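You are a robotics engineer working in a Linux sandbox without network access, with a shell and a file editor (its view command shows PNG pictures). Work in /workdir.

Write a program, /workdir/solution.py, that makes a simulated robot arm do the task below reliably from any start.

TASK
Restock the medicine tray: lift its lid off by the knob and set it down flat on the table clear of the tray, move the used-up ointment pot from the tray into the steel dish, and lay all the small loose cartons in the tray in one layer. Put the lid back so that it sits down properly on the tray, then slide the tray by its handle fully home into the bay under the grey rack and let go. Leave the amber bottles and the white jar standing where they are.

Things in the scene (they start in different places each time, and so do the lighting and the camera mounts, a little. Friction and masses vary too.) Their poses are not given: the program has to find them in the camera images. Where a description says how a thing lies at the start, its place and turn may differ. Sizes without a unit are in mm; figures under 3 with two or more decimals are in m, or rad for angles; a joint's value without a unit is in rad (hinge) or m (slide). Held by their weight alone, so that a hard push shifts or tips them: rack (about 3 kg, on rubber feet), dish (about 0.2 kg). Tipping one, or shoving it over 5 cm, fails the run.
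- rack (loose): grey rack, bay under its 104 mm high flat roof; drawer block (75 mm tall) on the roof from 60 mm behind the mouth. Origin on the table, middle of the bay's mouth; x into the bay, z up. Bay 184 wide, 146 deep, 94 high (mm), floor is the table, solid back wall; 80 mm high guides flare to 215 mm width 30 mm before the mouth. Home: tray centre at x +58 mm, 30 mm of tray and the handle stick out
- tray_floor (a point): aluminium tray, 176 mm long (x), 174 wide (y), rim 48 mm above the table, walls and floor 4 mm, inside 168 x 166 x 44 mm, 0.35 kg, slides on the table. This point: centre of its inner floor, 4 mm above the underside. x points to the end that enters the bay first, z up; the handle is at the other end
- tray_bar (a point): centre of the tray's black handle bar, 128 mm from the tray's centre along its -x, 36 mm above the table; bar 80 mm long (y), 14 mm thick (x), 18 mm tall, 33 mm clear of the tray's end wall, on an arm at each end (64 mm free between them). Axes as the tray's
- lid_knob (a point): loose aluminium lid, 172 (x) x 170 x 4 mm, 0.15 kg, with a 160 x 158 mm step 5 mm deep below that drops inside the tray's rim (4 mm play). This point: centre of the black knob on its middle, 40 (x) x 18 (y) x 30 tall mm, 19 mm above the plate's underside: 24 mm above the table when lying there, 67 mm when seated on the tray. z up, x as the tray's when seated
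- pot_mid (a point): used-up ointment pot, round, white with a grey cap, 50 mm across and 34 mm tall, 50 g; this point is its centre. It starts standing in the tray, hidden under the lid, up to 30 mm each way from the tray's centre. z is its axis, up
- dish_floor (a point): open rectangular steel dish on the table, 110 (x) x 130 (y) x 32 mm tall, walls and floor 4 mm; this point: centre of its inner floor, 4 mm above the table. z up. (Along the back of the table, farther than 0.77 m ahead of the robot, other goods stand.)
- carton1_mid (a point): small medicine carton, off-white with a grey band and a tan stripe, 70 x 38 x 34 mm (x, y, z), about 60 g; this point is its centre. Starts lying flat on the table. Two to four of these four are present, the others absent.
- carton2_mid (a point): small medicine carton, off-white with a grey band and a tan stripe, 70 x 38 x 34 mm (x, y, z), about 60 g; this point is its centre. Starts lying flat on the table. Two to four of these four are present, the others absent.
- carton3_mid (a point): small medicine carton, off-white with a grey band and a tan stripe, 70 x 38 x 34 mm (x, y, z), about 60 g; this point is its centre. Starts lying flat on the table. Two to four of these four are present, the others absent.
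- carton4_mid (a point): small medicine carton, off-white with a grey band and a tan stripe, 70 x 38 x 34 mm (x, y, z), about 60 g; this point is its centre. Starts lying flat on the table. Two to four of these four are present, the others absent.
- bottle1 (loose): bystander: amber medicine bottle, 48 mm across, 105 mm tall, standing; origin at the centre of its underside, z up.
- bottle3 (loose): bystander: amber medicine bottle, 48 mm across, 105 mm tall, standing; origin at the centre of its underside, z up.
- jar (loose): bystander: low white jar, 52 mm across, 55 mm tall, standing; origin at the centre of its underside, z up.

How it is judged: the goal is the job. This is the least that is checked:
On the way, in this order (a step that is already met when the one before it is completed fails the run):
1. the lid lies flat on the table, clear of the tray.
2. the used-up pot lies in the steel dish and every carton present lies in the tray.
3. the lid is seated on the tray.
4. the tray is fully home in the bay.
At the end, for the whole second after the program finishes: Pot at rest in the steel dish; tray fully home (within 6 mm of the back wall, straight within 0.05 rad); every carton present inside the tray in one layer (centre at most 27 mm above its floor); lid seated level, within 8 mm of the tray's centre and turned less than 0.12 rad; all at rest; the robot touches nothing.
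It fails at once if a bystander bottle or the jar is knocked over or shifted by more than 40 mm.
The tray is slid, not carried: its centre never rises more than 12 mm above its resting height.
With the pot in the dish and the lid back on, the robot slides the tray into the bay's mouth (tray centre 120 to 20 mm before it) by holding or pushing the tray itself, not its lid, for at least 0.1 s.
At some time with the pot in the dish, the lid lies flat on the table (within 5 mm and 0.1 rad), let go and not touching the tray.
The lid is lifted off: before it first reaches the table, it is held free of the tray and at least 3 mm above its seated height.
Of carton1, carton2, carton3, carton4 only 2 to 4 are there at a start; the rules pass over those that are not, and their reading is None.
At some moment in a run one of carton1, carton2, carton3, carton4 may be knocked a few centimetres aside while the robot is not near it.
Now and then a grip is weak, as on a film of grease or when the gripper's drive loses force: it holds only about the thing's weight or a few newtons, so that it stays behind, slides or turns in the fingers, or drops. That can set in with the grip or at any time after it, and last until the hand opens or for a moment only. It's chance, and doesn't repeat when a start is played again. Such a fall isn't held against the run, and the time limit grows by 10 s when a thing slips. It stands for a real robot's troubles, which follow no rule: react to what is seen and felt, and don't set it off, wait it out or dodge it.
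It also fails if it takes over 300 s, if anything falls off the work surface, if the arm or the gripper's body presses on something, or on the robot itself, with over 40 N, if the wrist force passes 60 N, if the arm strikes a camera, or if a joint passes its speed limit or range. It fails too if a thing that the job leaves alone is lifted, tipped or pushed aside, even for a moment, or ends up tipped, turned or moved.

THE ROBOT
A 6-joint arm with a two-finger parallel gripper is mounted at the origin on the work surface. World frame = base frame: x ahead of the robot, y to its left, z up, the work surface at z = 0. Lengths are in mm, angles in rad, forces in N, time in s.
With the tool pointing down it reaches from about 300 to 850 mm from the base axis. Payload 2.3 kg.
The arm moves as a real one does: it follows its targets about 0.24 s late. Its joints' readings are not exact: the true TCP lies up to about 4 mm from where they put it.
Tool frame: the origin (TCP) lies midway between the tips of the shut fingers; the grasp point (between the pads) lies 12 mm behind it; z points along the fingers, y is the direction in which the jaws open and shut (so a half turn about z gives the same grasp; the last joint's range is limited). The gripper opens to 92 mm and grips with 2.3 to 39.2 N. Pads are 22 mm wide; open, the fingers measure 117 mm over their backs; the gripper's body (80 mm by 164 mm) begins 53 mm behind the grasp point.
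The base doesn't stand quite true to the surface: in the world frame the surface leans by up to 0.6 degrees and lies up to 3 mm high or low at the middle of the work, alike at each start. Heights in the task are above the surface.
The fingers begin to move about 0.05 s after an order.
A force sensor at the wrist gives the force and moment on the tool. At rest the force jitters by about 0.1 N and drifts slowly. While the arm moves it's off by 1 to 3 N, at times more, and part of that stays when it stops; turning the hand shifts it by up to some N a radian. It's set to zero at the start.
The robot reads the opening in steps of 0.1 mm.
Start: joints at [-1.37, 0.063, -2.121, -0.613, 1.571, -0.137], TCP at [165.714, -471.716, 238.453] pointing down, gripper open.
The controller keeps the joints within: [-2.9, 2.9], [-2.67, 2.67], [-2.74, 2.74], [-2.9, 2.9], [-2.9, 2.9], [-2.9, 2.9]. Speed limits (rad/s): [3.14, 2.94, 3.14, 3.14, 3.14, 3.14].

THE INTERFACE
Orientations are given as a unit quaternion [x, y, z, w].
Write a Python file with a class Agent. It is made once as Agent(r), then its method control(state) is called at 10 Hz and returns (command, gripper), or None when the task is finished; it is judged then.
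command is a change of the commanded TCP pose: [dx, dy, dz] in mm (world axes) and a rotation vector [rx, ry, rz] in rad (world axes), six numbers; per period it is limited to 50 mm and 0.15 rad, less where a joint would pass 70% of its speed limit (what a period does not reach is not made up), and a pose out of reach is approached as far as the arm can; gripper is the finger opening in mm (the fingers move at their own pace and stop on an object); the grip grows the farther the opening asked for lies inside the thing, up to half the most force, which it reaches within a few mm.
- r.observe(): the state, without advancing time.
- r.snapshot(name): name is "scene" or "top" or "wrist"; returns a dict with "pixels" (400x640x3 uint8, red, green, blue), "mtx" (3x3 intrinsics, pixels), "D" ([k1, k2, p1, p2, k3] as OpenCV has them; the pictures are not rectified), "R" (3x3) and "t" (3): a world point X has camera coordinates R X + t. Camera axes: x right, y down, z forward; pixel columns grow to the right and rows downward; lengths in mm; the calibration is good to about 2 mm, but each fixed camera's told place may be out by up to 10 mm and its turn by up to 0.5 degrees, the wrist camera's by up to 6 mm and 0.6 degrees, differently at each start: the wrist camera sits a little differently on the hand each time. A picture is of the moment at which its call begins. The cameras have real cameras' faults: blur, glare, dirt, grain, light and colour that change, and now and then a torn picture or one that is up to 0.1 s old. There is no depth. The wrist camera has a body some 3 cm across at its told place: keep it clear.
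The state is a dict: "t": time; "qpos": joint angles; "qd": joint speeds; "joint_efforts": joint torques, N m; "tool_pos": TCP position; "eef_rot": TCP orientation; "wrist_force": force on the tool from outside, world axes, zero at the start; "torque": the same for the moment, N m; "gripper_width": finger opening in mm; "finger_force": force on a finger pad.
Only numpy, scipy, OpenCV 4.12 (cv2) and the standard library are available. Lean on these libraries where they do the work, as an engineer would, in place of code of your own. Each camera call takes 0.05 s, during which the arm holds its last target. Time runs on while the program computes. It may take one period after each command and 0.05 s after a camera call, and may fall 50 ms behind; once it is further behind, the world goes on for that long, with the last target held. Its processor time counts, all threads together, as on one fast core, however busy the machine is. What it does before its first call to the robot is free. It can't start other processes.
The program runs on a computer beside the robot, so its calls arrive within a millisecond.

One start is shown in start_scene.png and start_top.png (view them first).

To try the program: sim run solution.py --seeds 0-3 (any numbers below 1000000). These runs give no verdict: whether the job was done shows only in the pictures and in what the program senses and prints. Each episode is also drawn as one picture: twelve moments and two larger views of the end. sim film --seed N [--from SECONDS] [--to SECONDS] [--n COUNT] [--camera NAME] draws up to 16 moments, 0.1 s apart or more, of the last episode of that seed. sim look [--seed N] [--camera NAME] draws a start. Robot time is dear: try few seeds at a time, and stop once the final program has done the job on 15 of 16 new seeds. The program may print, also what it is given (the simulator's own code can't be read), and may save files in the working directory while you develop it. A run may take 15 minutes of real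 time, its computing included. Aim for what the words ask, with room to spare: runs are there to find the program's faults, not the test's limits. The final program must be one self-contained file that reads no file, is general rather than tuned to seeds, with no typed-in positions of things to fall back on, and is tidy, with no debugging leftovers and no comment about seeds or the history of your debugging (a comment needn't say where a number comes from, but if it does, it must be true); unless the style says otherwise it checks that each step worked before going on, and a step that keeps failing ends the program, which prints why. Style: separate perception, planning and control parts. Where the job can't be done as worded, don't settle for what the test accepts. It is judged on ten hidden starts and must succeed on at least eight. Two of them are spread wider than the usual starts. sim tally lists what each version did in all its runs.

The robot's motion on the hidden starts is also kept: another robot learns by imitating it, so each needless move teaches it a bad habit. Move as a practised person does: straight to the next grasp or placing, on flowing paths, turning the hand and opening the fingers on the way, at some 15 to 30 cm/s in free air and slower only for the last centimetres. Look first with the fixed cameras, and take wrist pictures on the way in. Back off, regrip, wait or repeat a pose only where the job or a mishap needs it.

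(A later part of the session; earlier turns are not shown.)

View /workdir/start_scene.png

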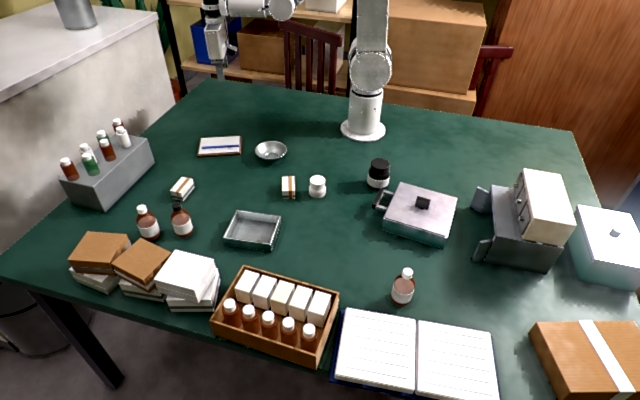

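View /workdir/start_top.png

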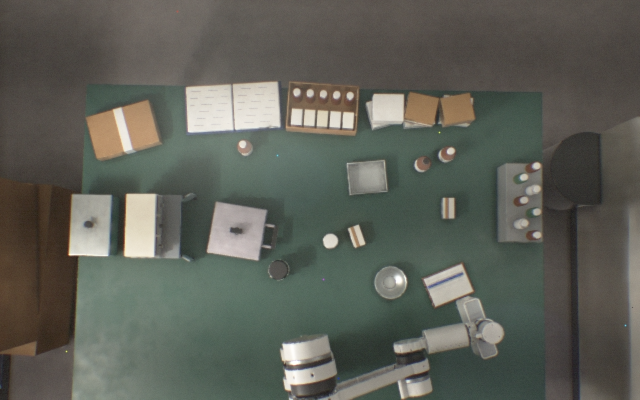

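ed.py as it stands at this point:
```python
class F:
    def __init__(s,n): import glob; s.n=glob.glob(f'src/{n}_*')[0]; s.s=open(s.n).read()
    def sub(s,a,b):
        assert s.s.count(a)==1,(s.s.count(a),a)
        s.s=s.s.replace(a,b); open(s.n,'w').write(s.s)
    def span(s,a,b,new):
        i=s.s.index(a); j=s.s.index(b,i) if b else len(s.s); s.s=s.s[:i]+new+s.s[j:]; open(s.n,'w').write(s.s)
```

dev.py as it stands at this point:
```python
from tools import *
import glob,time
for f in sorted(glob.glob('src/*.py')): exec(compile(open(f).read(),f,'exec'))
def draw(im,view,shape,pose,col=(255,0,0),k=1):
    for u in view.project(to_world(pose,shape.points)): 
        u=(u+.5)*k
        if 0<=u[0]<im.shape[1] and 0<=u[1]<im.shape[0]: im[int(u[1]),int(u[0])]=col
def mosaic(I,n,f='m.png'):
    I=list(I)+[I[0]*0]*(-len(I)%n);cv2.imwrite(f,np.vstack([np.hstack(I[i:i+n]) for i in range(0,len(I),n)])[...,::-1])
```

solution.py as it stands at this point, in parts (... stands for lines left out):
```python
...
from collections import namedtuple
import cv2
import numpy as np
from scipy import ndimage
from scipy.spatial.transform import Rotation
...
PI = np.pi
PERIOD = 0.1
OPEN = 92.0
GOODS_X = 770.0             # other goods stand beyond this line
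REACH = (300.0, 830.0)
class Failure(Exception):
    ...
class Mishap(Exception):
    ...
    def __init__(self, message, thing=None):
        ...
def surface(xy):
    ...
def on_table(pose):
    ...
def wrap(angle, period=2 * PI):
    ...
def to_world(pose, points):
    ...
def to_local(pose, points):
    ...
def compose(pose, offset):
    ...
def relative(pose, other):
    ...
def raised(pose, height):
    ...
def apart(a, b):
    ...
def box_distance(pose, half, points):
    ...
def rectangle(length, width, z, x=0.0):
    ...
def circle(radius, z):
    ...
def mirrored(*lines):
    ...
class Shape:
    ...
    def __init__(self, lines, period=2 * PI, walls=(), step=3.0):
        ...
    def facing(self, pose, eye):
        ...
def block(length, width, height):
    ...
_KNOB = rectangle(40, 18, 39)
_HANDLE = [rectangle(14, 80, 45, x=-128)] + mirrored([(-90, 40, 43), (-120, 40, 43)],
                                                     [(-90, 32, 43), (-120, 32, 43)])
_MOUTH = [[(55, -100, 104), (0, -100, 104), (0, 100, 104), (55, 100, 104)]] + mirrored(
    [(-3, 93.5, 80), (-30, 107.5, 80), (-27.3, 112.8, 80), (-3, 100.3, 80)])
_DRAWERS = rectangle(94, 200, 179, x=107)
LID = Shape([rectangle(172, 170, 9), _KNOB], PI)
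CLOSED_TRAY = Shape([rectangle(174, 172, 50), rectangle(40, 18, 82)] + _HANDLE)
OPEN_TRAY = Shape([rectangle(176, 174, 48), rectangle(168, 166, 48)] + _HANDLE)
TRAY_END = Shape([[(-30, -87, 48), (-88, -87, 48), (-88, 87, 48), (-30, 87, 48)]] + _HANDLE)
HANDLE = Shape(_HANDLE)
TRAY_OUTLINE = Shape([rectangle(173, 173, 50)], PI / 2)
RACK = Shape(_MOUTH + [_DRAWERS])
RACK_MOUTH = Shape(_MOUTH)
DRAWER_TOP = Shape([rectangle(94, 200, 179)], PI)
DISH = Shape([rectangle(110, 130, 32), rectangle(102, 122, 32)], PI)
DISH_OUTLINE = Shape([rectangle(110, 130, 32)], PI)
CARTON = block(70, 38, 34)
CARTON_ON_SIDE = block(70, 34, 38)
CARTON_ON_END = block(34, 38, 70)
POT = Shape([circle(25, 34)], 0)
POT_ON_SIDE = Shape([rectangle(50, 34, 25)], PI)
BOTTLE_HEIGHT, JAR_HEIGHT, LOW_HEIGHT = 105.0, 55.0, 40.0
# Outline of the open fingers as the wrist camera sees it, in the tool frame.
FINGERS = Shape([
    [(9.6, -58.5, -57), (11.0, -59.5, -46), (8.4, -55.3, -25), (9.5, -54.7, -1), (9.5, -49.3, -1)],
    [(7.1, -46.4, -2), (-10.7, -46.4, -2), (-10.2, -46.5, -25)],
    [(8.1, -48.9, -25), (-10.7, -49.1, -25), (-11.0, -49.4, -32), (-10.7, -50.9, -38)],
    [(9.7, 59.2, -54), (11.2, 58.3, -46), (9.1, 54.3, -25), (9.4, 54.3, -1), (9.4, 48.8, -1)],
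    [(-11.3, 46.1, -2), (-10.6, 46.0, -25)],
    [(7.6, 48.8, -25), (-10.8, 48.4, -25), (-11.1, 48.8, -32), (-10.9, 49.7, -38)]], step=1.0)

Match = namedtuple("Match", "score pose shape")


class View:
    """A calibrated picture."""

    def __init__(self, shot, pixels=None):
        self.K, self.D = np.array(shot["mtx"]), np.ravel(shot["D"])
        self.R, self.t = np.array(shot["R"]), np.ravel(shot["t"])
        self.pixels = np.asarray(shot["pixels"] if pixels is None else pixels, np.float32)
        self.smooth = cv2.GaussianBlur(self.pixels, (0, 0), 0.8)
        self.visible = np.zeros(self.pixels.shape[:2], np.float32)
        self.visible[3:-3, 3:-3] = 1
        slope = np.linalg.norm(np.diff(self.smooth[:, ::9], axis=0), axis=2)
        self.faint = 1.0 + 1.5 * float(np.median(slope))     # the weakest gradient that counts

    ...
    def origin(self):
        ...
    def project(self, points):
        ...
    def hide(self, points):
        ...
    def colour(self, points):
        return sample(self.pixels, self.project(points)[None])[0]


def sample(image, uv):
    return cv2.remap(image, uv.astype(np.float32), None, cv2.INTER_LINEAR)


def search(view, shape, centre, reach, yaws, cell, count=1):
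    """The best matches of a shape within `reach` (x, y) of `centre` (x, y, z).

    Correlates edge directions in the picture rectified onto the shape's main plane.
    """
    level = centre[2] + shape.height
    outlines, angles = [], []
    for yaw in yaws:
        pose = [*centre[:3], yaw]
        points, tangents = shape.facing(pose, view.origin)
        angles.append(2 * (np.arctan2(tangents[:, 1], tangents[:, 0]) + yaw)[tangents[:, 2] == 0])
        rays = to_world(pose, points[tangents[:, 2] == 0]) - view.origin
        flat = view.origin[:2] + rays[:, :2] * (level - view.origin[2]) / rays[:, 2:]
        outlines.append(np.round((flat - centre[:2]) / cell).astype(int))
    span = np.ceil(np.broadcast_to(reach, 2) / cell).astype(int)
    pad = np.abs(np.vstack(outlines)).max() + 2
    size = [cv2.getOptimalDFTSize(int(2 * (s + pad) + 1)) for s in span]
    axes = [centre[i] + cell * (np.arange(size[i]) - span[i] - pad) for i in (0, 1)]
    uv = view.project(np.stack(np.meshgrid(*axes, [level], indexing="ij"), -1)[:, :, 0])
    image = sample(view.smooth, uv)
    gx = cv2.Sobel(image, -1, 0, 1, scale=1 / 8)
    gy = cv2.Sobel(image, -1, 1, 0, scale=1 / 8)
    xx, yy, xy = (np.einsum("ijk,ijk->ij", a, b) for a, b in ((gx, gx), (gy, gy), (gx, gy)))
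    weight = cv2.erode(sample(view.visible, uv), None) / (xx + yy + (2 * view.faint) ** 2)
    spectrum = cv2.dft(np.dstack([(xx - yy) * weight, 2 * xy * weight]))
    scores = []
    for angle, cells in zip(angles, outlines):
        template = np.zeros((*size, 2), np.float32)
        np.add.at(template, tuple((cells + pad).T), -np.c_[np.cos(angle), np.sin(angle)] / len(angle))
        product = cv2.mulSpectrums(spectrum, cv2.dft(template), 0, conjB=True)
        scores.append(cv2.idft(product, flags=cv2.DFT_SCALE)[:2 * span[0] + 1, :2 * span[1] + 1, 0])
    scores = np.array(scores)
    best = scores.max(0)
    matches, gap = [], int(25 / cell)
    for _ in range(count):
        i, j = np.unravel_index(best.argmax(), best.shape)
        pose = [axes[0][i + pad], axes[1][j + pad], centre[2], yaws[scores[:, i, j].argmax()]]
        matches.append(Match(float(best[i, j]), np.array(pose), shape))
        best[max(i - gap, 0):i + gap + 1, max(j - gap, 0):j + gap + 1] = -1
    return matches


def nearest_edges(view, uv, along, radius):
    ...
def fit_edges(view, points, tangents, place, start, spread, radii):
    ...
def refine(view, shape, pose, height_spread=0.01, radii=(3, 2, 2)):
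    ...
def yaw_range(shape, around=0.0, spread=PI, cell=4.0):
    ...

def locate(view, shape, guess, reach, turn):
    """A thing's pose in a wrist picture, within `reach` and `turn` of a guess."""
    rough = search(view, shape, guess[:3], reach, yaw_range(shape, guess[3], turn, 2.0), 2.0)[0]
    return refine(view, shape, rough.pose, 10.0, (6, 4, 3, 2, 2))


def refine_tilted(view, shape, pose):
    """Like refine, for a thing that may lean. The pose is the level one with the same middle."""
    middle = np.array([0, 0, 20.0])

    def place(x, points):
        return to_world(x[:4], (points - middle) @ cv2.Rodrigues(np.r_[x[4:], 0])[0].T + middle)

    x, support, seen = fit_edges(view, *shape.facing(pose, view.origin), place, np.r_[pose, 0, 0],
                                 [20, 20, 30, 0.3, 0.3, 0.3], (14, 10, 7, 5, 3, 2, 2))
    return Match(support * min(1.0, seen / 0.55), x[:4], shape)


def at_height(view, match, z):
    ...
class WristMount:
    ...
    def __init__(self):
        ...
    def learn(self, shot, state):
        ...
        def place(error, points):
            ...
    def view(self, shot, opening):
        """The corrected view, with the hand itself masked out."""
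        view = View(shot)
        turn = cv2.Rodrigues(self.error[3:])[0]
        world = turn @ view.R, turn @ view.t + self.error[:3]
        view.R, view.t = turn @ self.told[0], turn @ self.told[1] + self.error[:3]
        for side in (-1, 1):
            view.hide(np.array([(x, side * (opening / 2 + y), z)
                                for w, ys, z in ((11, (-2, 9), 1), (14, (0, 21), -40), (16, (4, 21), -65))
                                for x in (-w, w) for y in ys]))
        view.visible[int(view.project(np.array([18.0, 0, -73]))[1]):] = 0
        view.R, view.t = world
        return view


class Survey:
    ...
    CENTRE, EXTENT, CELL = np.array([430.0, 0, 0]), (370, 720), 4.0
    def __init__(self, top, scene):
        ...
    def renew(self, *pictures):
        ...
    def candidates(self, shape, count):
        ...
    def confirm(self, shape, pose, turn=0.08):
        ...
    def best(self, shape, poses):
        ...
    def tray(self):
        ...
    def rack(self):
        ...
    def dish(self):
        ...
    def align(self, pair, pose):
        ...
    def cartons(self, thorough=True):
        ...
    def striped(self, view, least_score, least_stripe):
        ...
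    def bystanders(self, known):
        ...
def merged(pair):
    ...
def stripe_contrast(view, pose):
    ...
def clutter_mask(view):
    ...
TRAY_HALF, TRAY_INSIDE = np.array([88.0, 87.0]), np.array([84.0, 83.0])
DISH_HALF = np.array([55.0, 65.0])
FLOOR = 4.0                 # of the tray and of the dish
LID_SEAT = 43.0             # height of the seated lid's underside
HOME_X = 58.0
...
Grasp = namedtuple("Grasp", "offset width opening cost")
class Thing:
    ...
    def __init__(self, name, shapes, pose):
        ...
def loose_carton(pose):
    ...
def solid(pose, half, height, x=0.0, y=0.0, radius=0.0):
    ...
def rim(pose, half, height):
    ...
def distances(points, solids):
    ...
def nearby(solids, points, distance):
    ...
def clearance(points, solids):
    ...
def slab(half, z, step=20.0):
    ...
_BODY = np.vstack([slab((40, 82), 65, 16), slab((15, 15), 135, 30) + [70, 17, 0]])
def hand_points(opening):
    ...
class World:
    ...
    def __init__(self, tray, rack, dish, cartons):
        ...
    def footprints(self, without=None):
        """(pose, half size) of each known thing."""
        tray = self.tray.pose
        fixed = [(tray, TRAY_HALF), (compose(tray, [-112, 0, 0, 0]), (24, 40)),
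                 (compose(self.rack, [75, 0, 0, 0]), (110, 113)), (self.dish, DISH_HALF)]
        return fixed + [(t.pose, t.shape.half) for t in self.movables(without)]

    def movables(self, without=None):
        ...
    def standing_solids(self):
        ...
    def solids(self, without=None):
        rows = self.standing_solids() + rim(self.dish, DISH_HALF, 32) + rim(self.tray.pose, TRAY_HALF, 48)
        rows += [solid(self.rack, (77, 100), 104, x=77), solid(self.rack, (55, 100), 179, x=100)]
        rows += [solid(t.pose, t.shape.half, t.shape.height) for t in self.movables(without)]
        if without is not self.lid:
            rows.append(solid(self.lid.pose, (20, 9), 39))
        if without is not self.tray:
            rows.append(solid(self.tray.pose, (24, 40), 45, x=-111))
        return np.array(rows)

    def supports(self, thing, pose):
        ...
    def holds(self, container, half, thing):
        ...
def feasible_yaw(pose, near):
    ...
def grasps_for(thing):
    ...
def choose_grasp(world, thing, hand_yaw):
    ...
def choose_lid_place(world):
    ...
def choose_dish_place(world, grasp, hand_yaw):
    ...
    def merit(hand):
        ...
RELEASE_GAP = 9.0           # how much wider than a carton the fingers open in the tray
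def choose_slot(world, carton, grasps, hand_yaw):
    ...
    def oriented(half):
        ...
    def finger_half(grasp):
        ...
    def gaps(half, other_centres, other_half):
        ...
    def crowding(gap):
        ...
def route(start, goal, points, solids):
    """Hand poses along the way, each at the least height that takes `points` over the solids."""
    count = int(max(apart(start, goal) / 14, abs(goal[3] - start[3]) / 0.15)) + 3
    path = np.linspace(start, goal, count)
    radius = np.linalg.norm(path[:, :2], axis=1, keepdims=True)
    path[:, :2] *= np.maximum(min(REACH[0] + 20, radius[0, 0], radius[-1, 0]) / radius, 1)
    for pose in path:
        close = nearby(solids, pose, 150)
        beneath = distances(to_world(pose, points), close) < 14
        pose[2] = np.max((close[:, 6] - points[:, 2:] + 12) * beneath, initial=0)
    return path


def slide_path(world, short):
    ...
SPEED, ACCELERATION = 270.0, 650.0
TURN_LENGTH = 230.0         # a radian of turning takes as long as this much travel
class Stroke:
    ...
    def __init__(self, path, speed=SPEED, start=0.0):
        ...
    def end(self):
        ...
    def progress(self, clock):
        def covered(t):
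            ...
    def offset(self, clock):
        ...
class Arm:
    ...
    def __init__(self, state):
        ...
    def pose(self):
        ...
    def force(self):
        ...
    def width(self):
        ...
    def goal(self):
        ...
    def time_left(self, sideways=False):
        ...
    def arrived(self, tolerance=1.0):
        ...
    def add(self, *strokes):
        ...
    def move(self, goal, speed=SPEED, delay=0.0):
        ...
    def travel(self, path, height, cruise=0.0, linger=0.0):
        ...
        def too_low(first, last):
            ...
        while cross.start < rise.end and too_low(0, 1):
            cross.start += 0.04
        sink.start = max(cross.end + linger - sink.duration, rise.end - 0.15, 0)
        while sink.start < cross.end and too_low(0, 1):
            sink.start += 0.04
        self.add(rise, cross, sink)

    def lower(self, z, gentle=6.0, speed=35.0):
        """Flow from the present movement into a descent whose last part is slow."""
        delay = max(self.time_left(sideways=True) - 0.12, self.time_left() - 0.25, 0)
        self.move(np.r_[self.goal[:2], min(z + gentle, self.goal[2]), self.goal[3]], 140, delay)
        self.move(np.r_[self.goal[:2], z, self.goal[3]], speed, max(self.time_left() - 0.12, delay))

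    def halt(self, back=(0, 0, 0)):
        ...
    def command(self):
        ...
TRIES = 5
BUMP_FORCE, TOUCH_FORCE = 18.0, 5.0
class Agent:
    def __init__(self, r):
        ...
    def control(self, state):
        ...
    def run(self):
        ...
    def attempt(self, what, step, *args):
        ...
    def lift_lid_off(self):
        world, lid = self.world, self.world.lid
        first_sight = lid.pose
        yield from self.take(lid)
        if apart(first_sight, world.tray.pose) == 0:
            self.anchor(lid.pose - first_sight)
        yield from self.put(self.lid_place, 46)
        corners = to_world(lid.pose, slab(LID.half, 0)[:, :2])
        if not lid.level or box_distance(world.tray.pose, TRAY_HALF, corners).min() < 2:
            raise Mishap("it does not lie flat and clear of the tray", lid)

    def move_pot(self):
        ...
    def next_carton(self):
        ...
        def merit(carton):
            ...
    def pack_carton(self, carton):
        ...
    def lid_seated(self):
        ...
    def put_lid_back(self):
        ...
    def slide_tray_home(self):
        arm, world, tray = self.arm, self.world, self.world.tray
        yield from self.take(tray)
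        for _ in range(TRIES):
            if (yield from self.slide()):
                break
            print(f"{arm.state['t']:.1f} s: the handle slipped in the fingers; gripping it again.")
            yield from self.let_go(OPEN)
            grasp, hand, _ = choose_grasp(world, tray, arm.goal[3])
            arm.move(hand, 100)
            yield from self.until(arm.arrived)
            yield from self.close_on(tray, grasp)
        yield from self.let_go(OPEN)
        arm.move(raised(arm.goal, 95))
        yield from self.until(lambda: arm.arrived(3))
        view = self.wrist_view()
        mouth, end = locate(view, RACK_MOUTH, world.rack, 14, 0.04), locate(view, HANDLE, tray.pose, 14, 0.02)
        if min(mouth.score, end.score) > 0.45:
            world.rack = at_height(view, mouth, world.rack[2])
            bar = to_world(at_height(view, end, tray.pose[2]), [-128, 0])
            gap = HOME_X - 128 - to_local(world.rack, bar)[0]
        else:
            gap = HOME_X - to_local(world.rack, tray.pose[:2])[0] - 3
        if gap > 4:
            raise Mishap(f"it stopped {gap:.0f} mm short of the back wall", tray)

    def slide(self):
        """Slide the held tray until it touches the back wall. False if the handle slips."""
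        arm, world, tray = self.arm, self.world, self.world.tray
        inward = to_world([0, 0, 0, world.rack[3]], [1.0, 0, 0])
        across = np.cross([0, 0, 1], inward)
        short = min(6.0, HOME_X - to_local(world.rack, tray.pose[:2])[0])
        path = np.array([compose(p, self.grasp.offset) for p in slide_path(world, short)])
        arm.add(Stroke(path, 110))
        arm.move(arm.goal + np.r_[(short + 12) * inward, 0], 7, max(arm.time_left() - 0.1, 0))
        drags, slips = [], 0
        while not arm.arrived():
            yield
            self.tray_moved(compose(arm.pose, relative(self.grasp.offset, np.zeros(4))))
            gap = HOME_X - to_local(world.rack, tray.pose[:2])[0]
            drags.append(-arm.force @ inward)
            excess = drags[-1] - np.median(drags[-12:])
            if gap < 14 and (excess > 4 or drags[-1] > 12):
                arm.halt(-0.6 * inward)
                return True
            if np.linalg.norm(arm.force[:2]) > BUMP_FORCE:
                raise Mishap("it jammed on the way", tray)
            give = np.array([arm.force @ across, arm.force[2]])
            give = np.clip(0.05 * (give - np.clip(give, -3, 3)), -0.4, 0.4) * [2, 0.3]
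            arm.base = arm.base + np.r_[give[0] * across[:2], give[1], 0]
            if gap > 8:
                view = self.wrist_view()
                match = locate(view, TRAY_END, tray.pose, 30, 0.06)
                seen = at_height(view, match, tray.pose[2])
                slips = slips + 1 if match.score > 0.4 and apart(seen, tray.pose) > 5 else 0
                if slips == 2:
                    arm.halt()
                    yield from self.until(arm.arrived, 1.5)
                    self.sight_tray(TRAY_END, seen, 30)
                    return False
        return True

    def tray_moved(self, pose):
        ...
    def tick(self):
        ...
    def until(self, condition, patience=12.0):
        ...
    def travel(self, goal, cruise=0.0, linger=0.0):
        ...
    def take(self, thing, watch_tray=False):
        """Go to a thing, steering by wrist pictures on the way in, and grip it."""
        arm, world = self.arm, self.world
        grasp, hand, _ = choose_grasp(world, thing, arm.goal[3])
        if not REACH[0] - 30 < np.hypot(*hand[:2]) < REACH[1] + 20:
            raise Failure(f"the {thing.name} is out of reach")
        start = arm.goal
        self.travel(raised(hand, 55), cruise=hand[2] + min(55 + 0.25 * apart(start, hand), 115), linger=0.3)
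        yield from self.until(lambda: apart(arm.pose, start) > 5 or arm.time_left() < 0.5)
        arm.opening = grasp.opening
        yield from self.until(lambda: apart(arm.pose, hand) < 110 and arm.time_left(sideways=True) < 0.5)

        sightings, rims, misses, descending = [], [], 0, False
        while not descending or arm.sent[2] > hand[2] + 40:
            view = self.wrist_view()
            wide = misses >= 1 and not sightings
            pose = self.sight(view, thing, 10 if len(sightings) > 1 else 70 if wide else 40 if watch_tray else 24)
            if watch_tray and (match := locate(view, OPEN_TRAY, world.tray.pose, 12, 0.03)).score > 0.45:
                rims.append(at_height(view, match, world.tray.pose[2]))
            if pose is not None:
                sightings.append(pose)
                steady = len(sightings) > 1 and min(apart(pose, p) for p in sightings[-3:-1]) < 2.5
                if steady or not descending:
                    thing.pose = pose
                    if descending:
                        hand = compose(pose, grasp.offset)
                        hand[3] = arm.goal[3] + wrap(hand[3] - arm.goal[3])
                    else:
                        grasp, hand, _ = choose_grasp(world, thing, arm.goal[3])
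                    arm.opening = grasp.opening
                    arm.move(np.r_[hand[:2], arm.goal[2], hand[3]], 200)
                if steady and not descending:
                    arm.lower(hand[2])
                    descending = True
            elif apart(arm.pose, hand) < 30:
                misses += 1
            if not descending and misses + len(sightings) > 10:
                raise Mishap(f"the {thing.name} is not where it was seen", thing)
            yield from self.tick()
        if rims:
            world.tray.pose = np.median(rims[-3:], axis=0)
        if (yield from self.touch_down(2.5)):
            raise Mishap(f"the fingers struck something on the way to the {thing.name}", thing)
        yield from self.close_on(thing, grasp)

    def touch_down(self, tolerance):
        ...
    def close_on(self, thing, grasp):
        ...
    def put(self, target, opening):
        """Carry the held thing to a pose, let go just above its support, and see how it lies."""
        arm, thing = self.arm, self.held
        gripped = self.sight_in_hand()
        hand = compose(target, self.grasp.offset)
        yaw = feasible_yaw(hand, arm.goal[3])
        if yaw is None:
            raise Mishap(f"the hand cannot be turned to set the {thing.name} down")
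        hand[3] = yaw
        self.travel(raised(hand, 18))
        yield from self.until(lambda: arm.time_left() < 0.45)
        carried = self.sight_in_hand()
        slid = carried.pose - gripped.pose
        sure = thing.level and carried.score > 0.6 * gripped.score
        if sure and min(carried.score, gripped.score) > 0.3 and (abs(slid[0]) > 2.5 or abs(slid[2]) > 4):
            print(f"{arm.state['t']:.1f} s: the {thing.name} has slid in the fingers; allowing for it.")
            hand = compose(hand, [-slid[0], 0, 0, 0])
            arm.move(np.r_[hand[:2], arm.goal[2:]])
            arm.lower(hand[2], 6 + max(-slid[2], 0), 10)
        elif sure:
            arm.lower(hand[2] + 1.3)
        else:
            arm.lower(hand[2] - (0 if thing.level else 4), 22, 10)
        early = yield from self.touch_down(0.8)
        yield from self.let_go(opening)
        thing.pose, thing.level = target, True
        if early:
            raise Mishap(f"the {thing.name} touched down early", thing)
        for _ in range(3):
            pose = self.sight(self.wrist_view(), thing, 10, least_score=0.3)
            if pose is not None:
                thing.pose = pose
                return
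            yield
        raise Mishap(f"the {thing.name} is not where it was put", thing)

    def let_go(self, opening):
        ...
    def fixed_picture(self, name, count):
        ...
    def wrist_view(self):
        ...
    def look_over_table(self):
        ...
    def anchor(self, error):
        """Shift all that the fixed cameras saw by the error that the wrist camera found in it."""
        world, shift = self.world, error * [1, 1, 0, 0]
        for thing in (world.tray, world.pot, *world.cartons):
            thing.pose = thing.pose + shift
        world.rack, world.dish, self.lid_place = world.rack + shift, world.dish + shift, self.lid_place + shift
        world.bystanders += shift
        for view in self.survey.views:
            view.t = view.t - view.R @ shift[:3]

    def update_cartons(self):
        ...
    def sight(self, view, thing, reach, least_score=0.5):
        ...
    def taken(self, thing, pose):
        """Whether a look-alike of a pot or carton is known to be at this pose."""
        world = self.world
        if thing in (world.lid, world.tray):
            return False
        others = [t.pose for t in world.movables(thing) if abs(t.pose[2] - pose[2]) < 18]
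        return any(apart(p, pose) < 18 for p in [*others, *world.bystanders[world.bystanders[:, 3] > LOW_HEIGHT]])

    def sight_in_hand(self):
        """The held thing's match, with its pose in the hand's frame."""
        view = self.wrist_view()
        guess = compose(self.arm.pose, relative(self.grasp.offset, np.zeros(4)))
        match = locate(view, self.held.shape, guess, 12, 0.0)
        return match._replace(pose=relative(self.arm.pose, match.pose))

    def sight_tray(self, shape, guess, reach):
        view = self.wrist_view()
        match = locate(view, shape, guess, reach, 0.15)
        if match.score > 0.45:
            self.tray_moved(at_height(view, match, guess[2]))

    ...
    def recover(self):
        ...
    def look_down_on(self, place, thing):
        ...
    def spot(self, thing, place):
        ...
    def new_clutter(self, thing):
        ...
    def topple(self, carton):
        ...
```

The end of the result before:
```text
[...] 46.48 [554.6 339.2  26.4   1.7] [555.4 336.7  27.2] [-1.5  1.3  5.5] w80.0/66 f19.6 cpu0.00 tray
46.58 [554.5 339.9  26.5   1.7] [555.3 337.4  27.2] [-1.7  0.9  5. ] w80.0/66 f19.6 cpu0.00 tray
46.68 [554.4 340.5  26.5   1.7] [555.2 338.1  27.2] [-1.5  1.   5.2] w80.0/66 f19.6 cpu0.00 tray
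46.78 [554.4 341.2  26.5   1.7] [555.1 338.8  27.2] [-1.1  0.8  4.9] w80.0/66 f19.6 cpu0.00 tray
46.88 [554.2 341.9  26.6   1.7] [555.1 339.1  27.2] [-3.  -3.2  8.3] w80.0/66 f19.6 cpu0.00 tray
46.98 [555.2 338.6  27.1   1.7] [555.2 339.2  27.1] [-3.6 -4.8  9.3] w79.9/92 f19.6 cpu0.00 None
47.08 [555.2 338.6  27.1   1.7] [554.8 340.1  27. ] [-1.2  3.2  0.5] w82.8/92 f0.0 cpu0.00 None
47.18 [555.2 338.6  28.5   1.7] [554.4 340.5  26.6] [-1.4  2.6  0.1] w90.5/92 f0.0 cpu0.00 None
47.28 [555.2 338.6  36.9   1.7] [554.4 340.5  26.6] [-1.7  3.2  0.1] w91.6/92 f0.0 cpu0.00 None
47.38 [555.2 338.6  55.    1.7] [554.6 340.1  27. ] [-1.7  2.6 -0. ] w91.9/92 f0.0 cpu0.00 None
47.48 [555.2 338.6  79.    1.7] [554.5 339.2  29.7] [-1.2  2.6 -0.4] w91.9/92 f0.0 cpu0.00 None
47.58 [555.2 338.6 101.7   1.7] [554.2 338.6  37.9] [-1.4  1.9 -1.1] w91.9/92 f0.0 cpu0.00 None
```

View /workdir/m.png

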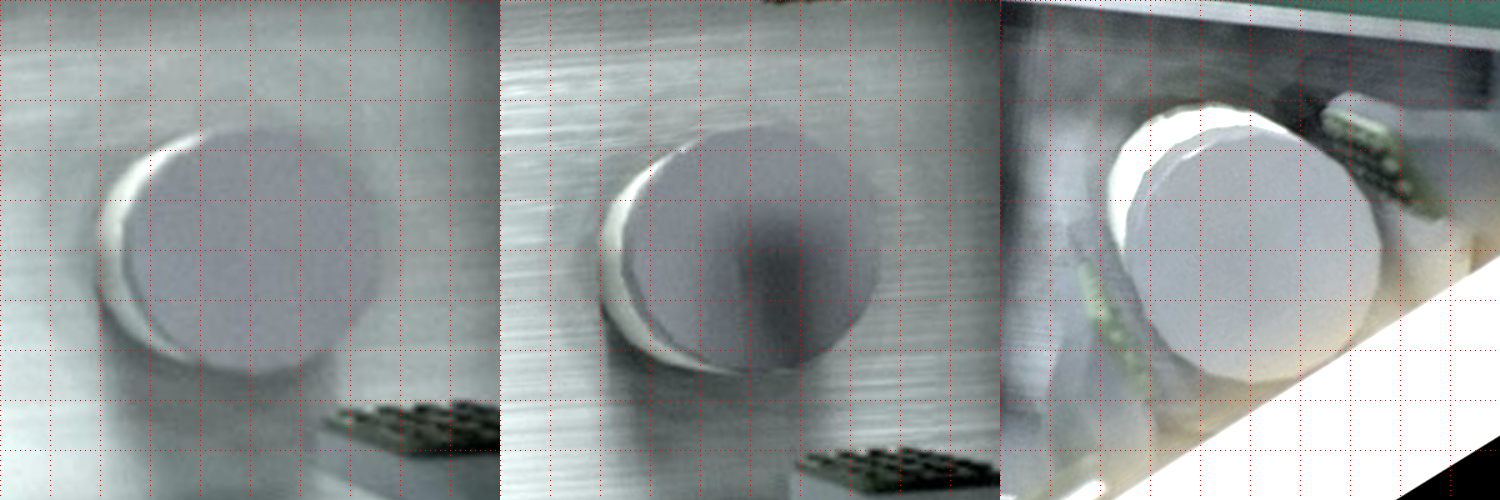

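```bash
cd /workdir; python3 - <<'E'
from ed import F
f=F('b')
f.span('_MOUTH = ','_DRAWERS','''_MOUTH = [[(55, -104, 104), (0, -104, 104), (0, 104, 104), (55, 104, 104)]] + mirrored(
    [(-3, 93.5, 80), (-30, 107.5, 80), (-26.3, 114.6, 80), (-3, 102.5, 80)])
_POT_FOOT = circle(25, 0)
''')
f.sub('POT = Shape([circle(25, 34)], 0)','POT = Shape([circle(25, 34)], 0, [([a, b], a) for a, b in zip(_POT_FOOT, _POT_FOOT[1:])])')
f.sub('cell, count=1):','cell, count=1, spacing=25):')
f.sub('int(25 / cell)','int(spacing / cell)')
f.span('    rough = search(view, shape, guess[:3]','def refine_tilted','''    yaws = yaw_range(shape, guess[3], turn, 2.0)
    starts = [guess] + [m.pose for m in search(view, shape, guess[:3], reach, yaws, 2.0, 3, 4)]
    matches = [refine(view, shape, start, 10.0, (5, 3, 2, 2)) for start in starts]
    return max(matches, key=lambda m: m.score + 0.04 * (m is matches[0]))


''')
f.sub('''        self.smooth = cv2.GaussianBlur(self.pixels, (0, 0), 0.8)
''','''        grey = cv2.transform(self.pixels, np.full((3, 3), 1 / 3))
        tint = cv2.GaussianBlur(self.pixels - grey, (0, 0), 1.2)
        self.smooth = cv2.GaussianBlur(grey, (0, 0), 0.8) + colour_gain * tint
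''')
f.sub('def __init__(self, shot, pixels=None):','def __init__(self, shot, pixels=None, colour_gain=1.0):')
f.sub('''        """The corrected view, with the hand itself masked out."""
        view = View(shot)
''','''        """The corrected view, with the hand masked out; `hand` is its pose at that moment."""
        view = View(shot, colour_gain=CG)
        ahead = view.R.T @ self.told[0][:, 0]
        view.hand = np.r_[view.R.T @ (self.told[1] - view.t), np.arctan2(ahead[1], ahead[0])]
''')
f.sub('((11, (-2, 9), 1), (14, (0, 21), -40), (16, (4, 21), -65))','((11, (-1, 10), 0), (12, (0, 15), -45), (13, (3, 17), -65))')
f=F('c')
f.sub('''        pose[2] = np.max((close[:, 6] - points[:, 2:] + 12) * beneath, initial=0)
''','''        pose[2] = 12 + np.max((close[:, 6] - points[:, 2:]) * beneath, initial=surface(pose) - points[:, 2].min())
''')
f.sub('solid(self.rack, (77, 100), 104, x=77)','solid(self.rack, (79, 104), 104, x=79)')
f.sub('compose(self.rack, [75, 0, 0, 0]), (110, 113)','compose(self.rack, [85, 0, 0, 0]), (120, 115)')
f=F('d')
f.sub('self.time_left(sideways=True) - 0.12, self.time_left() - 0.25, 0','self.time_left(sideways=True), self.time_left() - 0.22, 0')
f.sub('gentle=6.0, speed=35.0','gentle=7.0, speed=30.0')
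f=F('e')
f.span('        carried = self.sight_in_hand()','        early = yield','''        if thing.level and self.fit_in_hand() > 0.65 * gripped:
            arm.lower(hand[2] + 0.8, 12 if thing is self.world.lid else 7)
        else:
            print(f"{arm.state['t']:.1f} s: the {thing.name} may have shifted in the fingers; feeling the way down.")
            arm.lower(hand[2] - (0 if thing.level else 4), 20, 9)
''')
f.sub('gripped = self.sight_in_hand()','gripped = self.fit_in_hand()')
f.span('    def sight_in_hand','    def sight_tray','''    def fit_in_hand(self):
        """How well the held thing shows where it was gripped."""
        view = self.wrist_view()
        pose = compose(view.hand, relative(self.grasp.offset, np.zeros(4)))
        match = refine(view, self.held.shape, raised(pose, 1.5), 1.0)
        return match.score if match.pose[2] > pose[2] - 1.5 else 0.0

''')
f.sub('''                seen = at_height(view, match, tray.pose[2])
''','''                seen = compose(arm.pose, relative(view.hand, at_height(view, match, tray.pose[2])))
''')
f.sub('Stroke(path, 110)','Stroke(path, 150)')
f.sub('''            world.tray.pose = np.median(rims[-3:], axis=0)
''','''            tray = np.median(rims[-3:], axis=0)
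            if apart(tray, world.tray.pose) < 5:
                self.anchor(tray - world.tray.pose)
            world.tray.pose = tray
''')
f.sub('(world.tray, world.pot, *world.cartons)','(world.tray, *world.cartons)')
f.sub('''            self.anchor(lid.pose - first_sight)
''','''            self.anchor(lid.pose - first_sight)
            world.pot.pose = raised(world.tray.pose, FLOOR)
''')
E
cat > t6.py <<'E'
from dev import *
L=pickle.load(open('data/run1.pkl','rb'));np.set_printoptions(precision=1)
for i,n,g,r,sc,p,q in L['loc']:
    t,h,c,vis=L['pics'][i]
    if n in('POT','RACK_MOUTH') or n=='CARTON' and h[2]<90:
        s=''
        for cg in (1,2.5,4):
            v=View(c,cv2.imdecode(c['pixels'],1),cg);v.visible=cv2.imdecode(vis,0).astype('f4');m=locate(v,globals()[n],g,r,.04);s+=f' | {m.score:.2f} {m.pose[:3]}'
        print(f'{t:.2f}',n,g[:2],s)
E
OMP_NUM_THREADS=1 python3 t6.py
```

```text
10.23 POT [572.4 217. ]  | 0.43 [541.4 214.7   5.9] | 0.42 [541.7 214.6   5.3] | 0.41 [541.3 214.8   6.6]
10.38 POT [572.4 217. ]  | 0.34 [551.  204.    4.2] | 0.33 [551.1 204.    4.2] | 0.35 [551.1 204.    4.1]
10.53 POT [572.4 217. ]  | 0.40 [555.8 203.5   5.4] | 0.39 [555.8 203.5   5.4] | 0.36 [557.5 208.1   6.1]
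10.68 POT [572.4 217. ]  | 0.49 [553.6 203.9   3.6] | 0.48 [553.6 203.9   3.4] | 0.48 [553.6 203.8   3.4]
10.83 POT [572.4 217. ]  | 0.62 [553.4 203.9   3.1] | 0.62 [553.4 203.9   2.9] | 0.61 [553.4 204.1   3.3]
10.98 POT [572.4 217. ]  | 0.58 [553.1 203.7   2.8] | 0.57 [553.1 203.7   2.7] | 0.57 [553.1 203.6   2.3]
11.13 POT [551.9 205.7]  | 0.48 [552.5 205.3   5.2] | 0.48 [552.5 205.3   5.1] | 0.52 [552.5 205.2   5. ]
11.28 POT [551.9 205.7]  | 0.50 [552.4 205.6   6.1] | 0.50 [552.3 205.7   6.3] | 0.51 [552.3 205.8   6.2]
11.43 POT [551.9 205.7]  | 0.52 [552.9 204.2   3.4] | 0.53 [552.9 204.2   3.6] | 0.54 [553.  204.2   3.6]
11.58 POT [551.9 205.7]  | 0.54 [553.3 204.1   2.9] | 0.54 [553.3 204.1   2.9] | 0.54 [553.3 204.1   2.8]
11.73 POT [551.9 205.7]  | 0.64 [553.4 203.9   2.7] | 0.63 [553.4 203.9   2.7] | 0.63 [553.4 203.9   2.8]
11.88 POT [552.8 206. ]  | 0.65 [553.4 204.1   2.9] | 0.64 [553.4 204.1   2.9] | 0.64 [553.3 204.1   2.9]
12.03 POT [552.8 206. ]  | 0.61 [553.2 204.2   3. ] | 0.61 [553.2 204.2   3. ] | 0.56 [553.1 204.6   3.7]
13.23 POT [553.5 206. ]  | 0.60 [553.8 204.5   4.3] | 0.60 [553.8 204.5   4.3] | 0.59 [553.8 204.5   4.3]
14.78 POT [601.3 -44.1]  | 0.77 [600.8 -45.3  68. ] | 0.77 [600.8 -45.3  68. ] | 0.77 [600.8 -45.4  67.9]
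16.43 POT [ 619.9 -146.9]  | 0.69 [ 620.5 -147.     6.1] | 0.69 [ 620.5 -147.     6.1] | 0.68 [ 620.5 -147.     6.1]
18.93 CARTON [ 504.2 -287.7]  | 0.92 [ 504.8 -288.2    6.9] | 0.92 [ 504.8 -288.2    6.9] | 0.91 [ 504.8 -288.3    7. ]
20.18 CARTON [ 504.1 -287.6]  | 0.94 [ 504.7 -288.2    5.9] | 0.94 [ 504.8 -288.2    5.9] | 0.94 [ 504.8 -288.2    5.9]
22.13 CARTON [536.9 105.8]  | 0.90 [537.2 104.8  69.3] | 0.89 [537.2 104.8  69.4] | 0.89 [537.2 104.8  69.4]
24.18 CARTON [542.7 184.4]  | 0.75 [535.5 182.3   5.9] | 0.75 [536.  173.9   2.1] | 0.78 [542.5 189.4   6.1]
28.18 CARTON [ 419.5 -233.6]  | 0.78 [ 418.8 -234.6    5.4] | 0.77 [ 418.8 -234.6    5.4] | 0.76 [ 418.8 -234.6    5.4]
30.13 CARTON [554.1 138.1]  | 0.81 [551.2 128.3  69.1] | 0.81 [551.2 128.3  69.1] | 0.80 [550.9 128.1  69.3]
31.68 CARTON [592.6 247.9]  | 0.71 [598.7 251.2   4.4] | 0.71 [598.7 251.2   4.4] | 0.60 [592.5 246.6   5.1]
48.18 RACK_MOUTH [547.7 408.5]  | 0.67 [546.8 411.2   1.1] | 0.67 [546.8 411.2   1.1] | 0.67 [546.8 411.2   1.1]
```

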